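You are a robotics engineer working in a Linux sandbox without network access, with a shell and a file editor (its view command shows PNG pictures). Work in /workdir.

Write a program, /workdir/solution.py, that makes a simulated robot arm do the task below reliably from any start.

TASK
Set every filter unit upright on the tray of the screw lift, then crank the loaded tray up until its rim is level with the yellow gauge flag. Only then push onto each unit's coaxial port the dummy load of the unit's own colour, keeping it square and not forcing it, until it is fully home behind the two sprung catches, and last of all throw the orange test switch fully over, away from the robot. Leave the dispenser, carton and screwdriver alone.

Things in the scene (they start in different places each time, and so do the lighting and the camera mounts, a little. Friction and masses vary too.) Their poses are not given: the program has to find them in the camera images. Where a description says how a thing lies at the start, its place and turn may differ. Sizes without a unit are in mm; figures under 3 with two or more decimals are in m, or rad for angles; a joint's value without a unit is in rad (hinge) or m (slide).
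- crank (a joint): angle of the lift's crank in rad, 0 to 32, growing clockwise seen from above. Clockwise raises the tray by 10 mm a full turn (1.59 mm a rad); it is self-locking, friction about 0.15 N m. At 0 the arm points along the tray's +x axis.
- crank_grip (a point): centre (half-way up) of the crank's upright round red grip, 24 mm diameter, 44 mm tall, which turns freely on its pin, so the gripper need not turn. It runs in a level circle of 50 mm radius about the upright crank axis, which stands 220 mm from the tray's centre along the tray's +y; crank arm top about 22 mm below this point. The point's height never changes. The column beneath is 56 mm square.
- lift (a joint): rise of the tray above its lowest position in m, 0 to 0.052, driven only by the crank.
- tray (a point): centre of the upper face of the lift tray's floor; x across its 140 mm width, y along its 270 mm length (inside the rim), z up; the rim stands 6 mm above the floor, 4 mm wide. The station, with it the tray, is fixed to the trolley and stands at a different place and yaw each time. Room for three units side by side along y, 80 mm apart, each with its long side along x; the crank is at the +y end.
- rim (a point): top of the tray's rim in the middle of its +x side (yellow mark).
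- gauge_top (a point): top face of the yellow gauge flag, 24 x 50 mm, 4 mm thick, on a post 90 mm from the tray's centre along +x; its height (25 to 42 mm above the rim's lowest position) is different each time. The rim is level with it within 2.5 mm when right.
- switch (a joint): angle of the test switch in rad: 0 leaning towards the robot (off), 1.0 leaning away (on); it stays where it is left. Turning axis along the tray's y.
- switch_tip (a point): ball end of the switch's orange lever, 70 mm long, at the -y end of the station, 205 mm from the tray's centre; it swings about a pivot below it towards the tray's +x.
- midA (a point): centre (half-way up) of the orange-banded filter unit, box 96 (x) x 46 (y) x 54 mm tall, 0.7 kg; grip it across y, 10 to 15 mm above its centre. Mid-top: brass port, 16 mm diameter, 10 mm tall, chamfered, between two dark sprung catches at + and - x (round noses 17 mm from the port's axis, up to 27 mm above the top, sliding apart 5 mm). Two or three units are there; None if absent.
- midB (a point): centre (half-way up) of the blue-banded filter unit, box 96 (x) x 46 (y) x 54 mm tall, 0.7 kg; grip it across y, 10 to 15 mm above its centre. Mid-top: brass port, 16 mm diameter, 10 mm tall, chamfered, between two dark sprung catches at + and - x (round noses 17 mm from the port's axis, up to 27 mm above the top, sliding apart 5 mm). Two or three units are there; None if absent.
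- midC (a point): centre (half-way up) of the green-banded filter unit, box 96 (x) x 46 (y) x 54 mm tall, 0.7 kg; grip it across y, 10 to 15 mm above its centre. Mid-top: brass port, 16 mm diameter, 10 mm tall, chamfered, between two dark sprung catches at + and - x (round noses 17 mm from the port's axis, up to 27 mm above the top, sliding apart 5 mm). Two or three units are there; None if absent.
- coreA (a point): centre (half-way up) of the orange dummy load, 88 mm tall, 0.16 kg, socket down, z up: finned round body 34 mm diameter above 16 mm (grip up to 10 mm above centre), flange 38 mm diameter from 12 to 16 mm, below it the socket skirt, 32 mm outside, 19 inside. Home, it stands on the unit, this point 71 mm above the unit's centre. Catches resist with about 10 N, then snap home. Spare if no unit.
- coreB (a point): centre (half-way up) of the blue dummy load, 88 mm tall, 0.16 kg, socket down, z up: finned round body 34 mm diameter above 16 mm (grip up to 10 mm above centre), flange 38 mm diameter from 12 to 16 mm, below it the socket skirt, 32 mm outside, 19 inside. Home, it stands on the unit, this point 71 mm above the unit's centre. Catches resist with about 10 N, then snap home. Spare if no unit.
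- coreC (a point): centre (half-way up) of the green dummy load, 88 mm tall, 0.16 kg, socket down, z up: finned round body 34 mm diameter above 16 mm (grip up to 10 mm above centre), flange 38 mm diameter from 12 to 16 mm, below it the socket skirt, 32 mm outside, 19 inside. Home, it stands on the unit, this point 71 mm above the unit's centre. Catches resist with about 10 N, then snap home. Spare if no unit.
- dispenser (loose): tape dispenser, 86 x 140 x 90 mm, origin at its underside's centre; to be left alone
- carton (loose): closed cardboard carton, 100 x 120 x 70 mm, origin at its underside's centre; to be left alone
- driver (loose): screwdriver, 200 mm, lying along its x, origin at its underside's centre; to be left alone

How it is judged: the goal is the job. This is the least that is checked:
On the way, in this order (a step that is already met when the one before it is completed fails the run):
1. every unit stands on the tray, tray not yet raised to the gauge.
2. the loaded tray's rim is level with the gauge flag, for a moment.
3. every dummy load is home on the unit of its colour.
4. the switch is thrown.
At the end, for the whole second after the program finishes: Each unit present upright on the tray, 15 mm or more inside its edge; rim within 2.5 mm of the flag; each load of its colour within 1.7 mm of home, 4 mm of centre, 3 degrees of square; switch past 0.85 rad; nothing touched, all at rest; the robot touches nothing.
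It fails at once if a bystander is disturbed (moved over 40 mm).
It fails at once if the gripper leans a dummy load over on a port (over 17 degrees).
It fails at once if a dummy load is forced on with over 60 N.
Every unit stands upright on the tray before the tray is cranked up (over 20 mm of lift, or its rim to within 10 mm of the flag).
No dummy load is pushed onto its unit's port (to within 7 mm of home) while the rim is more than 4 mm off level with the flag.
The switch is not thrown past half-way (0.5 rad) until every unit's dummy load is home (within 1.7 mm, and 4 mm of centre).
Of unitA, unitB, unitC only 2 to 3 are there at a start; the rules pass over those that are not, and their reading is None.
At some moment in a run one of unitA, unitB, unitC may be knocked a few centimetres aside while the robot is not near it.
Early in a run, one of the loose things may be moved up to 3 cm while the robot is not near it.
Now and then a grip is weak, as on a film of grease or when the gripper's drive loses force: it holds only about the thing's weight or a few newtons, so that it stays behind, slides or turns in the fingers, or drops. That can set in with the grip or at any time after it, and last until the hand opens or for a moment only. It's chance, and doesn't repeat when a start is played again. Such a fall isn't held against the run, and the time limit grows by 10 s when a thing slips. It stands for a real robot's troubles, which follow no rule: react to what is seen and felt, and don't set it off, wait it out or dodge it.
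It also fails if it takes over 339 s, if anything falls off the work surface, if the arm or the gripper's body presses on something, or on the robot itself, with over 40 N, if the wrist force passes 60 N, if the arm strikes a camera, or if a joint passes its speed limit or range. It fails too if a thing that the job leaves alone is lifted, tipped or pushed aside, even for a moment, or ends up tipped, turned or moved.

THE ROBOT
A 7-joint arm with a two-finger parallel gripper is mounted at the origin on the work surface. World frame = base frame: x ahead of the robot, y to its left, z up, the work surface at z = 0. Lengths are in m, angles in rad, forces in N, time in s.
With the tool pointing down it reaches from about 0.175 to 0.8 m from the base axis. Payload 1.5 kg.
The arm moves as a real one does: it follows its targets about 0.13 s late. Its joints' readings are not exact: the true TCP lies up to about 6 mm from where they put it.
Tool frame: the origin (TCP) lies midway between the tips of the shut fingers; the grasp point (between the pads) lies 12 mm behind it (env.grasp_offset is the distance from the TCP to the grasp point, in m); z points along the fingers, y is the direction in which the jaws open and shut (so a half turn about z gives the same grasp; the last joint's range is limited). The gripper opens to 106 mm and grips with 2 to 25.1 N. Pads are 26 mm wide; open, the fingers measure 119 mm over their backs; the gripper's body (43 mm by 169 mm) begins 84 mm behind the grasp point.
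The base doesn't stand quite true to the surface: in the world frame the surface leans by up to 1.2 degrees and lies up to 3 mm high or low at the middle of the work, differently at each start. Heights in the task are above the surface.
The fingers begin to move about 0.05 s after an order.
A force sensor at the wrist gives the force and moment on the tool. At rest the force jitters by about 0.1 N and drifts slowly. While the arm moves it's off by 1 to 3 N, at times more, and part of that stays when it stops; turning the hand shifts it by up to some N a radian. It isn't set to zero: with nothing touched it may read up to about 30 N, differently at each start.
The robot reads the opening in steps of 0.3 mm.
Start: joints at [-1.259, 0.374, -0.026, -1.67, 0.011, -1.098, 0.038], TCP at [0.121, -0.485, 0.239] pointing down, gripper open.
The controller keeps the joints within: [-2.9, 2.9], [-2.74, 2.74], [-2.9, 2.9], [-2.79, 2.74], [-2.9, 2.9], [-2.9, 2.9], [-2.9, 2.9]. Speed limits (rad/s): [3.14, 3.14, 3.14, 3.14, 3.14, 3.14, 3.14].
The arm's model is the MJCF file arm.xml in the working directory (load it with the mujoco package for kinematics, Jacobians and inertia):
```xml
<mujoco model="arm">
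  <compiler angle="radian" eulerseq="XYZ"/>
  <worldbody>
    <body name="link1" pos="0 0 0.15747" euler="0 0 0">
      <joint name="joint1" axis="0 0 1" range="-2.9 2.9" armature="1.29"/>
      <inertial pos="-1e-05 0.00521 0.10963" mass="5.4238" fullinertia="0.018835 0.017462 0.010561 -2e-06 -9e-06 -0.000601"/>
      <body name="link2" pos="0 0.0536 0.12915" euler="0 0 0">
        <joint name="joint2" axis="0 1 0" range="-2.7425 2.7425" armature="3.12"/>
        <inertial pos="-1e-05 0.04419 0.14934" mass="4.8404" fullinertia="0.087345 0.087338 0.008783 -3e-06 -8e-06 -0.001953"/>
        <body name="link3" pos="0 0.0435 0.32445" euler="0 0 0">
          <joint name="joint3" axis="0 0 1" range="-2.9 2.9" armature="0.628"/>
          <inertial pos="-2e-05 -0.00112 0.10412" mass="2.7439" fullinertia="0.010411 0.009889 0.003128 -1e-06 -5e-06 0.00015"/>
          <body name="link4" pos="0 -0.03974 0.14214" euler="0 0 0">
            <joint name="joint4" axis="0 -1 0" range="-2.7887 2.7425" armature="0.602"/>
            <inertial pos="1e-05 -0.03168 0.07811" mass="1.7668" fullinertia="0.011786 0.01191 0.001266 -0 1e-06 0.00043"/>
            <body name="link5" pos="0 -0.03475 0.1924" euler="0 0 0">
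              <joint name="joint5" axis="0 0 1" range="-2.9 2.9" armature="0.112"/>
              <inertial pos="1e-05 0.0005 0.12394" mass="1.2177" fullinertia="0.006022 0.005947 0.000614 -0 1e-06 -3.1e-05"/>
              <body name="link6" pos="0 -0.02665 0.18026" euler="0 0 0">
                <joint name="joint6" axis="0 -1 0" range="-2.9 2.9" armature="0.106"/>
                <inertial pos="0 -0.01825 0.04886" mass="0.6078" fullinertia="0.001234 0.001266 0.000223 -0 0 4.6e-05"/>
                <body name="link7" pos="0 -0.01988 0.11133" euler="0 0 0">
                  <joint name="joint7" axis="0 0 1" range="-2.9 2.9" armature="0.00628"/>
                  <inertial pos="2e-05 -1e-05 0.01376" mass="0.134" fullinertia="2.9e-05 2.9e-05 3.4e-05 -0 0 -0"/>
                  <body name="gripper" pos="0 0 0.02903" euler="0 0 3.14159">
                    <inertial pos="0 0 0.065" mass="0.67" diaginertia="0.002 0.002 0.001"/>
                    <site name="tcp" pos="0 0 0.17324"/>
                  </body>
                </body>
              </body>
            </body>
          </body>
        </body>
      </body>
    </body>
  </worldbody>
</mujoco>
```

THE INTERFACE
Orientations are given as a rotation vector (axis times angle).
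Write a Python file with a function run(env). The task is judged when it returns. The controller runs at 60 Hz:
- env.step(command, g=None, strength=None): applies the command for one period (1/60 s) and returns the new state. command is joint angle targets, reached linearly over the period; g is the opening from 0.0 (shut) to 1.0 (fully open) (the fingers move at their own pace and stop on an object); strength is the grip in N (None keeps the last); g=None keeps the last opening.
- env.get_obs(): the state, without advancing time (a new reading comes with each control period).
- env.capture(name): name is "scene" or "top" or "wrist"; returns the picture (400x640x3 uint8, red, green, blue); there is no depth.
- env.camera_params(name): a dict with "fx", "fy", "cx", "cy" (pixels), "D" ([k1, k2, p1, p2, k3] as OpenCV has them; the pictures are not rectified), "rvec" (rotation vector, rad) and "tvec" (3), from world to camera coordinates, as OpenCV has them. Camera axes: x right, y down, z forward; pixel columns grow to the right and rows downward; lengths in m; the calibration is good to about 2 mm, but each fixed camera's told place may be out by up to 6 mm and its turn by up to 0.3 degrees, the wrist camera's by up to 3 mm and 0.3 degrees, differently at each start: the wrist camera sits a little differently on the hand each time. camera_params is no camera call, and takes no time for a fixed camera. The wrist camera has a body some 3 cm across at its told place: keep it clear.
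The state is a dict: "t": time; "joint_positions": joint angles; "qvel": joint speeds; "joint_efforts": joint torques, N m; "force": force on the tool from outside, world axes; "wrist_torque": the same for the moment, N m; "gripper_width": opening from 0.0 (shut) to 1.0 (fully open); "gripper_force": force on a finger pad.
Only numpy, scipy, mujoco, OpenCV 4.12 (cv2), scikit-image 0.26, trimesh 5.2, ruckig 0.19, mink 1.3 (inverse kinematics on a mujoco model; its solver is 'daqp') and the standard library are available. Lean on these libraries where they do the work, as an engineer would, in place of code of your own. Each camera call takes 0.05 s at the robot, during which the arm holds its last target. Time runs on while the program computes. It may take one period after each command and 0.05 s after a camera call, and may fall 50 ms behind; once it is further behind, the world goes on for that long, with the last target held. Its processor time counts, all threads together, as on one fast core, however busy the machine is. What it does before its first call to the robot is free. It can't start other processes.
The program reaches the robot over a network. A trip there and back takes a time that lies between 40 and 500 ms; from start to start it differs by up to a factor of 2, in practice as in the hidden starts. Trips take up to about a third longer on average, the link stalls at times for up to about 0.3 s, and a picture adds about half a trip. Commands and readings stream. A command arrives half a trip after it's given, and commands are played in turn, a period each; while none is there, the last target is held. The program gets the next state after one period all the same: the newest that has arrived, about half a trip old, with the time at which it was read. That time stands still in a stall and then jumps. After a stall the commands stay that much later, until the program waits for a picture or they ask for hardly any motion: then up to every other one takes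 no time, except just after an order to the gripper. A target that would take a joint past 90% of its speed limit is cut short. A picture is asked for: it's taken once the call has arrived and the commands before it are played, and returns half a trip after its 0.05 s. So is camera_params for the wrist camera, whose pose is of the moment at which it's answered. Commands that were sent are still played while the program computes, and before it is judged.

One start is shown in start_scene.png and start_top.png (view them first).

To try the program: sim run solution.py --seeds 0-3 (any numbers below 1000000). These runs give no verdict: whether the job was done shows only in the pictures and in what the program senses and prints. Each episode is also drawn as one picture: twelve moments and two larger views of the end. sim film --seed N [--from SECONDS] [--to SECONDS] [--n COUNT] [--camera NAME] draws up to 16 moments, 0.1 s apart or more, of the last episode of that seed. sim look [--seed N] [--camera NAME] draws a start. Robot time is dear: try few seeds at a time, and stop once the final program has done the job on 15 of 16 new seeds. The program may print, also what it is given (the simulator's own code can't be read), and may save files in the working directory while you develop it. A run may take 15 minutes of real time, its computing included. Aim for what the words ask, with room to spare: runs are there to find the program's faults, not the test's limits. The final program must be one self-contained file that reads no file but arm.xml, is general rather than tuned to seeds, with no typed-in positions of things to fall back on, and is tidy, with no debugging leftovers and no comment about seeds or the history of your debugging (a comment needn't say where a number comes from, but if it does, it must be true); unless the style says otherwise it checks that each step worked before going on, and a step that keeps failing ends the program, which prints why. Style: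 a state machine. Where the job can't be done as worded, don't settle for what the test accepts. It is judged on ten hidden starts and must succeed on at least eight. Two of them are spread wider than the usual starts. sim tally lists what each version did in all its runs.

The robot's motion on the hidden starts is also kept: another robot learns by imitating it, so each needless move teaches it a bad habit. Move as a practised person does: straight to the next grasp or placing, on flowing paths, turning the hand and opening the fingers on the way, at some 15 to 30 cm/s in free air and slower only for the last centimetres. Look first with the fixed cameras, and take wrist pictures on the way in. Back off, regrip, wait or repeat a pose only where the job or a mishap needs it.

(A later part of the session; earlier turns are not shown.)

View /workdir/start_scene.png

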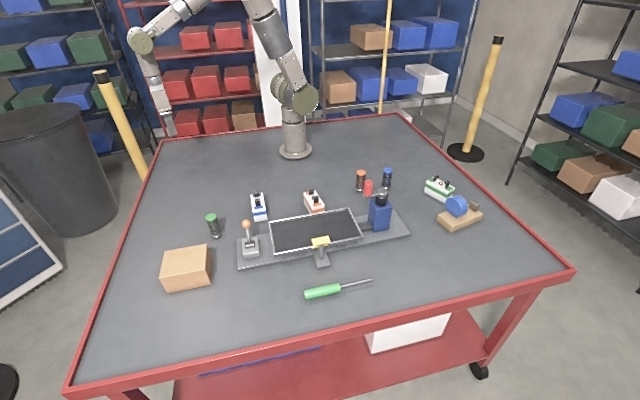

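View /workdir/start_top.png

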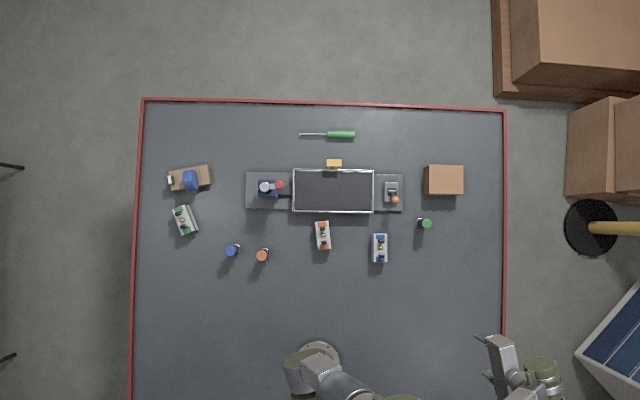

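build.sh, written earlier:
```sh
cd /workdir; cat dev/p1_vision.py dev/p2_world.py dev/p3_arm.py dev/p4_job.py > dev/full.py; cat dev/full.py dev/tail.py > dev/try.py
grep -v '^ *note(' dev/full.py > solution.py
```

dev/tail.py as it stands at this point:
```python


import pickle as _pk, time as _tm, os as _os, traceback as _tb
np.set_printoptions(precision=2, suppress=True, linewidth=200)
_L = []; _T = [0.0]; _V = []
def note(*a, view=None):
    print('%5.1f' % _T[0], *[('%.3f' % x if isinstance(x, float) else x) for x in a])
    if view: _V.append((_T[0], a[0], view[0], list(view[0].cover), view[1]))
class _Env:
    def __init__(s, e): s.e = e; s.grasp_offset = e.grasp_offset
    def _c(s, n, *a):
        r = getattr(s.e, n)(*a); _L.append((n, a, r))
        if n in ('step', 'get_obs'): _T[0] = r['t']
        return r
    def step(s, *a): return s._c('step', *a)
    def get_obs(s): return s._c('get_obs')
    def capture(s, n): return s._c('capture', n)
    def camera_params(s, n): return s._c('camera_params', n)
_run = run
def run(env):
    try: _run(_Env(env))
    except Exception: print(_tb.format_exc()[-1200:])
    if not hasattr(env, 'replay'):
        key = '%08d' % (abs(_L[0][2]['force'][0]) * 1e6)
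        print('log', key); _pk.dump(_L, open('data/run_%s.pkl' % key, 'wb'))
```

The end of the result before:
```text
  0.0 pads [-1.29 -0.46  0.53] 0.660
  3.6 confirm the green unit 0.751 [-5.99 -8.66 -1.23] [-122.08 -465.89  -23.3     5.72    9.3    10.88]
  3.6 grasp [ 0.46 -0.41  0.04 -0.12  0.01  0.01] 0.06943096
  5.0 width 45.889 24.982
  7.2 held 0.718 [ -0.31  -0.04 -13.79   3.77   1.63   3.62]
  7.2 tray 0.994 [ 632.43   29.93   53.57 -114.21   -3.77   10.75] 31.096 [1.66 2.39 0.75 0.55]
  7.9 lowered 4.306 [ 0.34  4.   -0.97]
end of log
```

```bash
cd /workdir; sed -i "s/^    print('%5.1f'/    if a[0] != 'survey': print('%5.1f'/" dev/tail.py; sh dev/build.sh; sim run dev/try.py --seeds 0-2
```

```text
seed 0: ran (70.33 s, 2.05 s of it while the program computed)
  peaks (forces smoothed over 0.04 s; joint_speed as a share of its limit): {'wrist_N': 21.61, 'joint_speed': 0.46}
  printed:
      0.0 pads [-1.29 -0.46  0.53] 0.660
      3.6 confirm the green unit 0.748 [-6.01 -8.68 -1.27] [-122.11 -465.91  -23.34    5.87    9.48   11.25]
      3.6 grasp [ 0.46 -0.41  0.04 -0.12  0.01  0.01] 0.06943553
      5.0 width 45.889 24.973
      8.0 held 0.715 [ -0.21  -0.06 -13.32   4.4    0.47   1.73]
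      8.0 tray 0.955 [ 632.71   30.66   53.76 -112.93    0.68    8.79] 30.862 [1.7  2.53 0.74 0.51]
      8.9 lowered 4.455 [0.68 1.23 2.05]
      9.1 placed [  0.54 -84.69  29.04  -0.35  -0.47  -0.55]
     11.3 confirm the orange unit 0.822 [-0.55 -6.23  4.33] [-210.76  116.71  -23.6   156.02    0.68    0.88]
     11.3 grasp [ 0.44  0.17  0.04  0.04 -0.    0.01] 0.03701276
     12.5 width 45.889 24.997
     14.6 held 0.815 [ -0.47  -0.1  -12.58   0.95   2.05   2.48]
     14.6 tray 1.000 [ 633.56   30.95   53.83 -112.99   -0.56   10.93] 32.348 [0.91 1.46 0.64 0.41]
     15.6 lowered 5.073 [ 0.28 -0.38 -1.13]
     15.8 placed [  0.32 -14.36  25.87  -0.53  -0.19  -0.2 ]
     18.0 confirm the blue unit 0.968 [-0.89 -5.29  5.51] [-146.83  221.31  -23.66 2880.07   -1.35   -0.4 ]
     18.0 grasp [ 0.51  0.27  0.05 -0.38 -0.18  0.01] 0.02569989
     19.2 width 45.889 24.999
     21.6 held 0.762 [   -3.38    -0.18   -12.06 -3139.1   -186.38    -0.31]
     21.6 tray 0.990 [ 633.29   30.22   53.09 -113.98    2.06   13.67] 31.590 [1.87 1.86 0.71 0.46]
     22.6 lowered 8.303 [ 0.52  0.21 -0.29]
     22.8 placed [    0.51    58.26    26.7  -3140.81     1.02     0.09]
     24.5 scene the orange unit 0.482 [-0. -0.  0.] [-12.38   6.56  -0.  ]
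     24.5 scene the blue unit 0.522 [-0. -0. -0.] [-12.38   6.56  -0.  ]
     24.5 scene the green unit 0.589 [ 3.77 -3.87 -0.  ] [-12.38   6.56  -0.  ]
     25.0 crank 0.973 0.023 [ 0.56  1.73 -1.7 ]
     32.6 cranked True 31.638
     35.0 confirm the blue load 0.896 [-2.74 -5.87  8.29] [-100.8   386.11  -37.95  113.99   -1.      0.85]
     35.0 grasp [ 0.58  0.43  0.06 -0.11  0.    0.01] 0.038123727
     36.4 width 33.486 24.979
     39.0 held 0.742 [ -1.91  -0.07  -6.8  114.28  13.31  -0.21]
     39.0 confirm the blue unit 0.951 [0.88 0.88 0.22] [   1.28   59.24   26.92 3139.52    0.07    0.02]
     39.0 tray 0.962 [ 633.62   31.16   84.75 -113.95    0.78   13.83] 0.719 [1.98 2.39 0.76 0.62]
     40.9 held 0.890 [  -1.87   -0.15   -5.03  114.98 -114.09  -13.06]
     40.9 pushed 18.528 [-2.08 -0.18  8.65] proud 10.428
     42.2 held 0.791 [  -3.35   -0.33   -6.39  115.02 -107.03  -14.16]
     42.2 confirm the blue unit 0.821 [ 1.8  -1.05 -0.69] [    3.08    56.99    26.26 -3122.32    -0.38    -0.04]
     42.2 tray 0.994 [ 632.01   30.84   84.37 -115.7     0.7    14.06] 0.572 [1.99 2.31 0.77 0.69]
     44.4 held 0.775 [  -2.08   -0.59   -4.3   127.69 -456.63  -55.19]
     44.4 pushed 18.377 [-1.68 -0.05  6.17] proud 8.134
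    The grip on the blue load slipped.
     45.6 held 0.796 [  -9.1     0.06   -1.38  135.54 -536.46  -72.63]
     47.2 held 0.707 [  -8.75    0.2    -0.74  135.53 -538.32  -71.98]
     49.5 lowered 4.226 [-0.29 -0.3   2.98]
     51.4 confirm the blue load 0.921 [-9.22  1.1  -4.88] [-269.84   90.54  -38.64  135.4    -1.74   -0.36]
     51.4 grasp [ 0.37  0.15  0.05 -0.12 -0.    0.01] 0.09963246
     52.6 width 33.486 25.000
     54.7 held 0.740 [ -2.14  -0.2   -4.9  135.24  15.94   1.39]
     54.7 confirm the blue unit 0.976 [2.29 0.05 1.79] [    6.81    57.86    28.4  -3119.36    -0.19     0.05]
     54.7 tray 0.965 [ 634.36   30.91   85.65 -114.49   -1.19   13.65] 0.916 [1.93 2.37 0.73 0.62]
     56.6 held 0.875 [  -2.66   -0.16   -3.72  135.82 -101.75  -13.39]
     56.6 pushed 18.337 [-1.84 -0.4   8.15] proud 9.331
     58.0 held 0.786 [ -3.94  -0.36  -4.82 135.71 -92.29 -13.53]
     58.0 confirm the blue unit 0.824 [ 0.88 -0.37 -1.64] [    5.53    57.2     25.51 -3106.61    -0.47    -0.11]
     58.0 tray 0.935 [ 632.05   30.9    84.4  -115.97   -0.44   13.99] 0.362 [2.05 2.46 0.8  0.71]
     60.6 lowered 4.331 [ 0.37  0.09 -2.28]
     62.9 confirm the blue unit 0.829 [2.26 0.06 1.48] [    9.96    57.85    28.22 -3102.53    -0.62    -0.17]
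     62.9 grasp [ 0.65  0.09  0.13 -0.08 -0.    0.01] 0.009580856
     64.1 width 45.889 24.982
     66.0 confirm the blue unit 0.868 [-1.69  0.3  -0.79] [    0.75    57.59    27.39 -3138.53    -0.41    -0.09]
     67.7 confirm the blue load 0.942 [3.42 0.23 1.37] [-143.91  135.48  -37.67  137.6    -0.55    0.17]
     67.7 grasp [ 0.5   0.18  0.05 -0.12 -0.    0.01] 0.052249044
     68.9 width 33.486 24.972
    Stopped: could not bring the blue load to its port in 5 tries.
    log 06684124
seed 1: ran (31.59 s, 1.03 s of it while the program computed)
  peaks (forces smoothed over 0.04 s; joint_speed as a share of its limit): {'wrist_N': 10.09, 'joint_speed': 0.26}
  printed:
      0.0 pads [-1.16  2.54 -0.01] 0.588
      4.7 confirm the blue unit 0.816 [  6.99 -13.02   2.38] [-178.39    5.94  -17.15 2817.99  -16.19   -2.01]
      4.7 grasp [ 0.45 -0.    0.04 -0.22  0.02  0.  ] 0.06069754
      6.0 width 45.889 24.974
      7.9 held 0.913 [   -1.3      0.06   -13.14 -3138.7     -2.47     1.24]
      7.9 tray 0.979 [631.14  -2.82  47.07 111.85  11.62  -3.24] 38.706 [0.91 1.35 0.6  0.33]
      9.4 lowered 3.674 [ 0.37 -0.13 -1.03]
      9.6 placed [   0.38  -55.17   25.97 3141.3     0.65    0.46]
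     12.0 confirm the orange unit 0.837 [  7.22 -11.51   1.39] [-180.66  185.18  -20.18 -207.83    2.      0.56]
     12.0 grasp [ 0.43  0.16  0.04 -0.1   0.01 -0.01] 0.056793142
     13.3 width 45.889 24.998
     15.4 held 0.867 [ -0.5    0.01 -12.15   2.46   3.43   1.42]
     15.4 tray 0.953 [631.25  -2.46  47.15 110.91  14.67  -1.01] 37.228 [0.94 1.29 0.62 0.36]
     16.5 lowered 4.147 [ 0.32 -0.51 -1.01]
     16.7 placed [ 0.28 29.45 25.99 -0.31 -0.2  -0.42]
     18.2 scene the orange unit 0.317 [ 4.44 -1.33 -0.  ] [ 0.77  2.96 -0.  ]
     18.2 scene the blue unit 0.529 [ 4.29 -0.96 -0.  ] [ 0.77  2.96 -0.  ]
     19.8 confirm the orange unit 0.787 [ 0.1   0.17 -0.44] [ 0.41 29.62 25.55 -1.74  1.1   0.48]
     21.1 scene the orange unit 0.320 [ 0.  0. -0.] [ 0.77  2.96 -0.  ]
     21.1 scene the blue unit 0.528 [ 4.29 -0.96 -0.  ] [ 0.77  2.96 -0.  ]
     22.8 confirm the orange unit 0.778 [-0.09  0.32 -0.14] [ 0.36 29.95 25.4  -2.16  1.47  0.28]
     24.1 scene the orange unit 0.321 [0. 0. 0.] [ 0.77  2.96 -0.  ]
     24.1 scene the blue unit 0.528 [ 4.29 -0.96 -0.  ] [ 0.77  2.96 -0.  ]
     25.7 confirm the orange unit 0.760 [0.05 0.   0.05] [ 0.4  29.94 25.46 -1.15  1.05  0.31]
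     27.1 scene the orange unit 0.320 [ 0. -0.  0.] [ 0.77  2.96 -0.  ]
     27.1 scene the blue unit 0.527 [ 4.29 -0.96 -0.  ] [ 0.77  2.96 -0.  ]
     28.7 confirm the orange unit 0.748 [-0.06 -0.01 -0.12] [ 0.34 29.94 25.34 -1.3   1.13  0.26]
     30.0 scene the orange unit 0.321 [-0.  0. -0.] [ 0.77  2.96 -0.  ]
     30.0 scene the blue unit 0.528 [ 4.29 -0.96 -0.  ] [ 0.77  2.96 -0.  ]
    Stopped: could not pick up the orange unit in 5 tries.
    log 01966361
seed 2: ran (87.91 s, 1.12 s of it while the program computed)
  peaks (forces smoothed over 0.04 s; joint_speed as a share of its limit): {'wrist_N': 21.87, 'joint_speed': 0.75}
  printed:
      0.0 pads [-2.03  0.25 -0.64] 0.667
      3.7 confirm the orange unit 0.974 [-7.88 -9.77 -4.97] [-104.97 -465.93  -25.08  282.16   -2.06   10.16]
      3.7 grasp [ 0.46 -0.39  0.03  0.18 -0.    0.01] 0.038263
      5.0 width 45.889 24.971
      7.8 held 0.882 [  0.33  -0.25 -13.8    1.71   0.79  -2.71]
      7.8 tray 0.988 [604.9   56.72  47.8  -99.99  -4.54   2.46] 26.249 [1.91 2.61 0.74 0.59]
      8.9 lowered 5.792 [ 0.95  0.49 -0.52]
      9.2 placed [  0.9  -85.42  26.47  -0.07  -0.7    0.01]
     11.5 confirm the blue unit 0.969 [-6.42 -7.77 -4.59] [-153.26 -344.7   -23.84  112.28    1.06    0.78]
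     11.5 grasp [ 0.42 -0.27  0.03  0.01 -0.    0.  ] 0.019360041
     12.7 width 45.889 24.971
     15.7 held 0.897 [ -0.57  -0.26 -12.8    0.39   2.5   -0.02]
     15.7 tray 0.994 [604.23  56.64  47.76 -98.9   -8.3    7.46] 27.105 [1.   1.56 0.64 0.48]
     16.7 lowered 4.177 [0.56 0.31 0.27]
     17.0 placed [  0.54 -13.64  27.26  -0.26  -0.33  -0.36]
     19.5 confirm the green unit 0.940 [ 0.06 -5.46  4.18] [-146.28  290.64  -17.54  521.54    0.02    0.79]
     19.5 grasp [ 0.49  0.36  0.04  0.42 -0.01  0.  ] 0.056340214
     20.7 width 45.889 24.980
     23.3 held 0.821 [ -1.35  -0.34 -12.97   1.05   1.59  -0.26]
     23.3 tray 0.997 [605.44  57.44  48.16 -98.32  -9.32   9.74] 27.274 [2.24 2.05 0.71 0.73]
     24.3 lowered 4.373 [ 0.35 -0.18 -0.01]
     24.6 placed [ 0.38 57.85 26.98 -0.3  -1.   -0.23]
     26.2 scene the orange unit 0.629 [ 4.67 -1.   -0.  ] [-3.26  7.64 -0.  ]
     26.2 scene the blue unit 0.488 [ 4.68 -1.29 -0.  ] [-3.26  7.64 -0.  ]
     26.2 scene the green unit 0.493 [-0.  0. -0.] [-3.26  7.64 -0.  ]
     26.8 crank 0.695 -0.027 [ 0.59 -0.56  0.08]
     33.8 cranked True 26.906
     36.5 confirm the orange load 0.903 [-4.49 -3.86 -1.28] [-244.95  127.09  -31.26   98.31    1.43   -0.14]
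     36.5 grasp [ 0.37  0.21  0.05 -0.1  -0.01  0.01] 0.044341125
     38.0 width 33.486 24.885
     40.4 held 0.961 [-0.61 -0.52 -3.92 98.76 18.98  1.2 ]
     40.4 confirm the orange unit 0.962 [ 1.58 -1.02  0.52] [  2.09 -86.86  27.25  -2.55  -0.07   0.1 ]
     40.4 tray 0.986 [605.    55.31  75.07 -99.83 -13.02   9.74] -0.416 [2.23 2.13 0.8  0.65]
     42.4 held 0.881 [ 0.05 -0.54 -3.31 98.74 15.25  0.35]
     42.4 pushed 18.232 [-1.35  0.14  8.22] proud 8.853
     43.6 held 0.921 [-0.58 -0.53 -3.68 98.69 22.59  1.03]
     43.6 confirm the orange unit 0.970 [-1.05  0.21 -1.14] [  1.21 -84.86  26.05  -2.14   0.01   0.14]
     43.6 tray 0.979 [ 603.73   55.59   74.4  -101.79  -14.51    9.59] -0.326 [2.26 2.09 0.83 0.65]
     45.9 held 0.898 [-0.52 -0.51 -3.56 98.68 36.82  1.46]
     45.9 pushed 14.271 [-0.03 -0.18 -1.02] proud -0.892
     48.3 confirm the blue load 0.851 [-5.1  -5.25 -3.86] [-178.79 -249.04  -29.28  101.79    0.91   -0.68]
     48.3 grasp [ 0.4  -0.17  0.05 -0.1  -0.01  0.01] 0.0558837
     49.5 width 33.486 24.960
     51.8 held 0.780 [ -1.44  -0.41  -6.06 102.35  20.28   1.17]
     51.8 confirm the blue unit 0.976 [ 1.72 -0.91  1.28] [  2.71 -13.46  28.77  -0.32   0.19  -0.  ]
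     54.2 held 0.844 [ -1.72  -0.57  -6.29 102.34  34.46  -0.76]
     54.2 pushed 14.825 [-0.49 -0.62 -2.58] proud -2.791
     57.2 confirm the green load 0.923 [-3.06 -2.98 -0.32] [-312.5   247.13  -28.56  101.77    2.03    0.22]
     57.2 grasp [ 0.32  0.33  0.05 -0.1  -0.01  0.01] 0.19107182
     58.4 width 33.486 24.976
     60.9 held 0.882 [ -1.33  -0.51  -4.34 102.    16.56   0.24]
     60.9 confirm the green unit 0.837 [-11.35  32.14   0.59] [-12.95  90.44  28.09 135.28   0.58   0.33]
     63.5 lowered 4.183 [0.33 0.15 0.32]
     65.9 confirm the green unit 0.994 [0.82 0.7  1.48] [-12.18  91.23  29.55 134.62  -0.49   0.36]
     65.9 grasp [ 0.6   0.15  0.12  0.03 -0.67  0.01] 0.014611813
     67.1 width 45.889 24.995
     69.5 confirm the green unit 0.997 [-2.66 -5.87 -0.82] [-0.37 61.07 28.76 11.74 -1.05  0.47]
     71.0 confirm the green load 0.859 [ 1.15 -0.27 -0.08] [-154.4   167.74  -29.75  103.71    1.62   -0.44]
     71.0 grasp [ 0.47  0.24  0.05 -0.1  -0.01  0.01] 0.046010897
     72.3 width 33.486 24.993
     74.3 held 0.921 [ -1.13  -0.43  -4.8  103.89  17.52  -1.31]
     74.3 confirm the green unit 0.943 [ 0.52 -0.89 -1.12] [ 0.22 60.22 27.64  9.23  0.22  0.17]
     76.2 held 0.849 [ -0.51  -0.57  -6.68 103.75  11.89  -5.38]
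     76.2 pushed 18.039 [-1.07 -0.11  9.8 ] proud 7.952
     77.5 held 0.898 [ -0.89  -0.62  -6.94 103.58  15.44  -6.17]
     77.5 confirm the green unit 0.961 [-0.41 -0.17 -0.73] [-0.18 60.   26.92  6.25  0.19  0.06]
     79.8 held 0.811 [ -1.06  -0.57  -7.1  103.54  28.94  -5.04]
     79.8 pushed 14.620 [-0.45  0.06 -1.49] proud -1.638
     82.1 scene the orange unit 0.641 [ 4.7 -1.   0. ] [-3.33  7.55  0.  ]
     82.1 scene the blue unit 0.561 [ 4.7  -1.29 -0.  ] [-3.33  7.55  0.  ]
     82.1 scene the green unit 0.547 [0. 0. 0.] [-3.33  7.55  0.  ]
     82.7 switch 1.000 [4.66 0.13 1.92]
     85.1 thrown 17.470 [-6.02 -0.86 -5.  ]
     86.2 lever 1.000 0.433
     86.2 scene the orange unit 0.649 [ 4.7 -1.   0. ] [-3.33  7.55  0.  ]
     86.2 scene the blue unit 0.574 [ 4.7  -1.29 -0.  ] [-3.33  7.55  0.  ]
     86.2 scene the green unit 0.560 [0. 0. 0.] [-3.33  7.55  0.  ]
    Done.
    log 00498635
seed 0 drawn, picture: /workdir/pics/film_13_0.png
seed 1 drawn, picture: /workdir/pics/film_13_1.png
seed 2 drawn, picture: /workdir/pics/film_13_2.png
3 run
```

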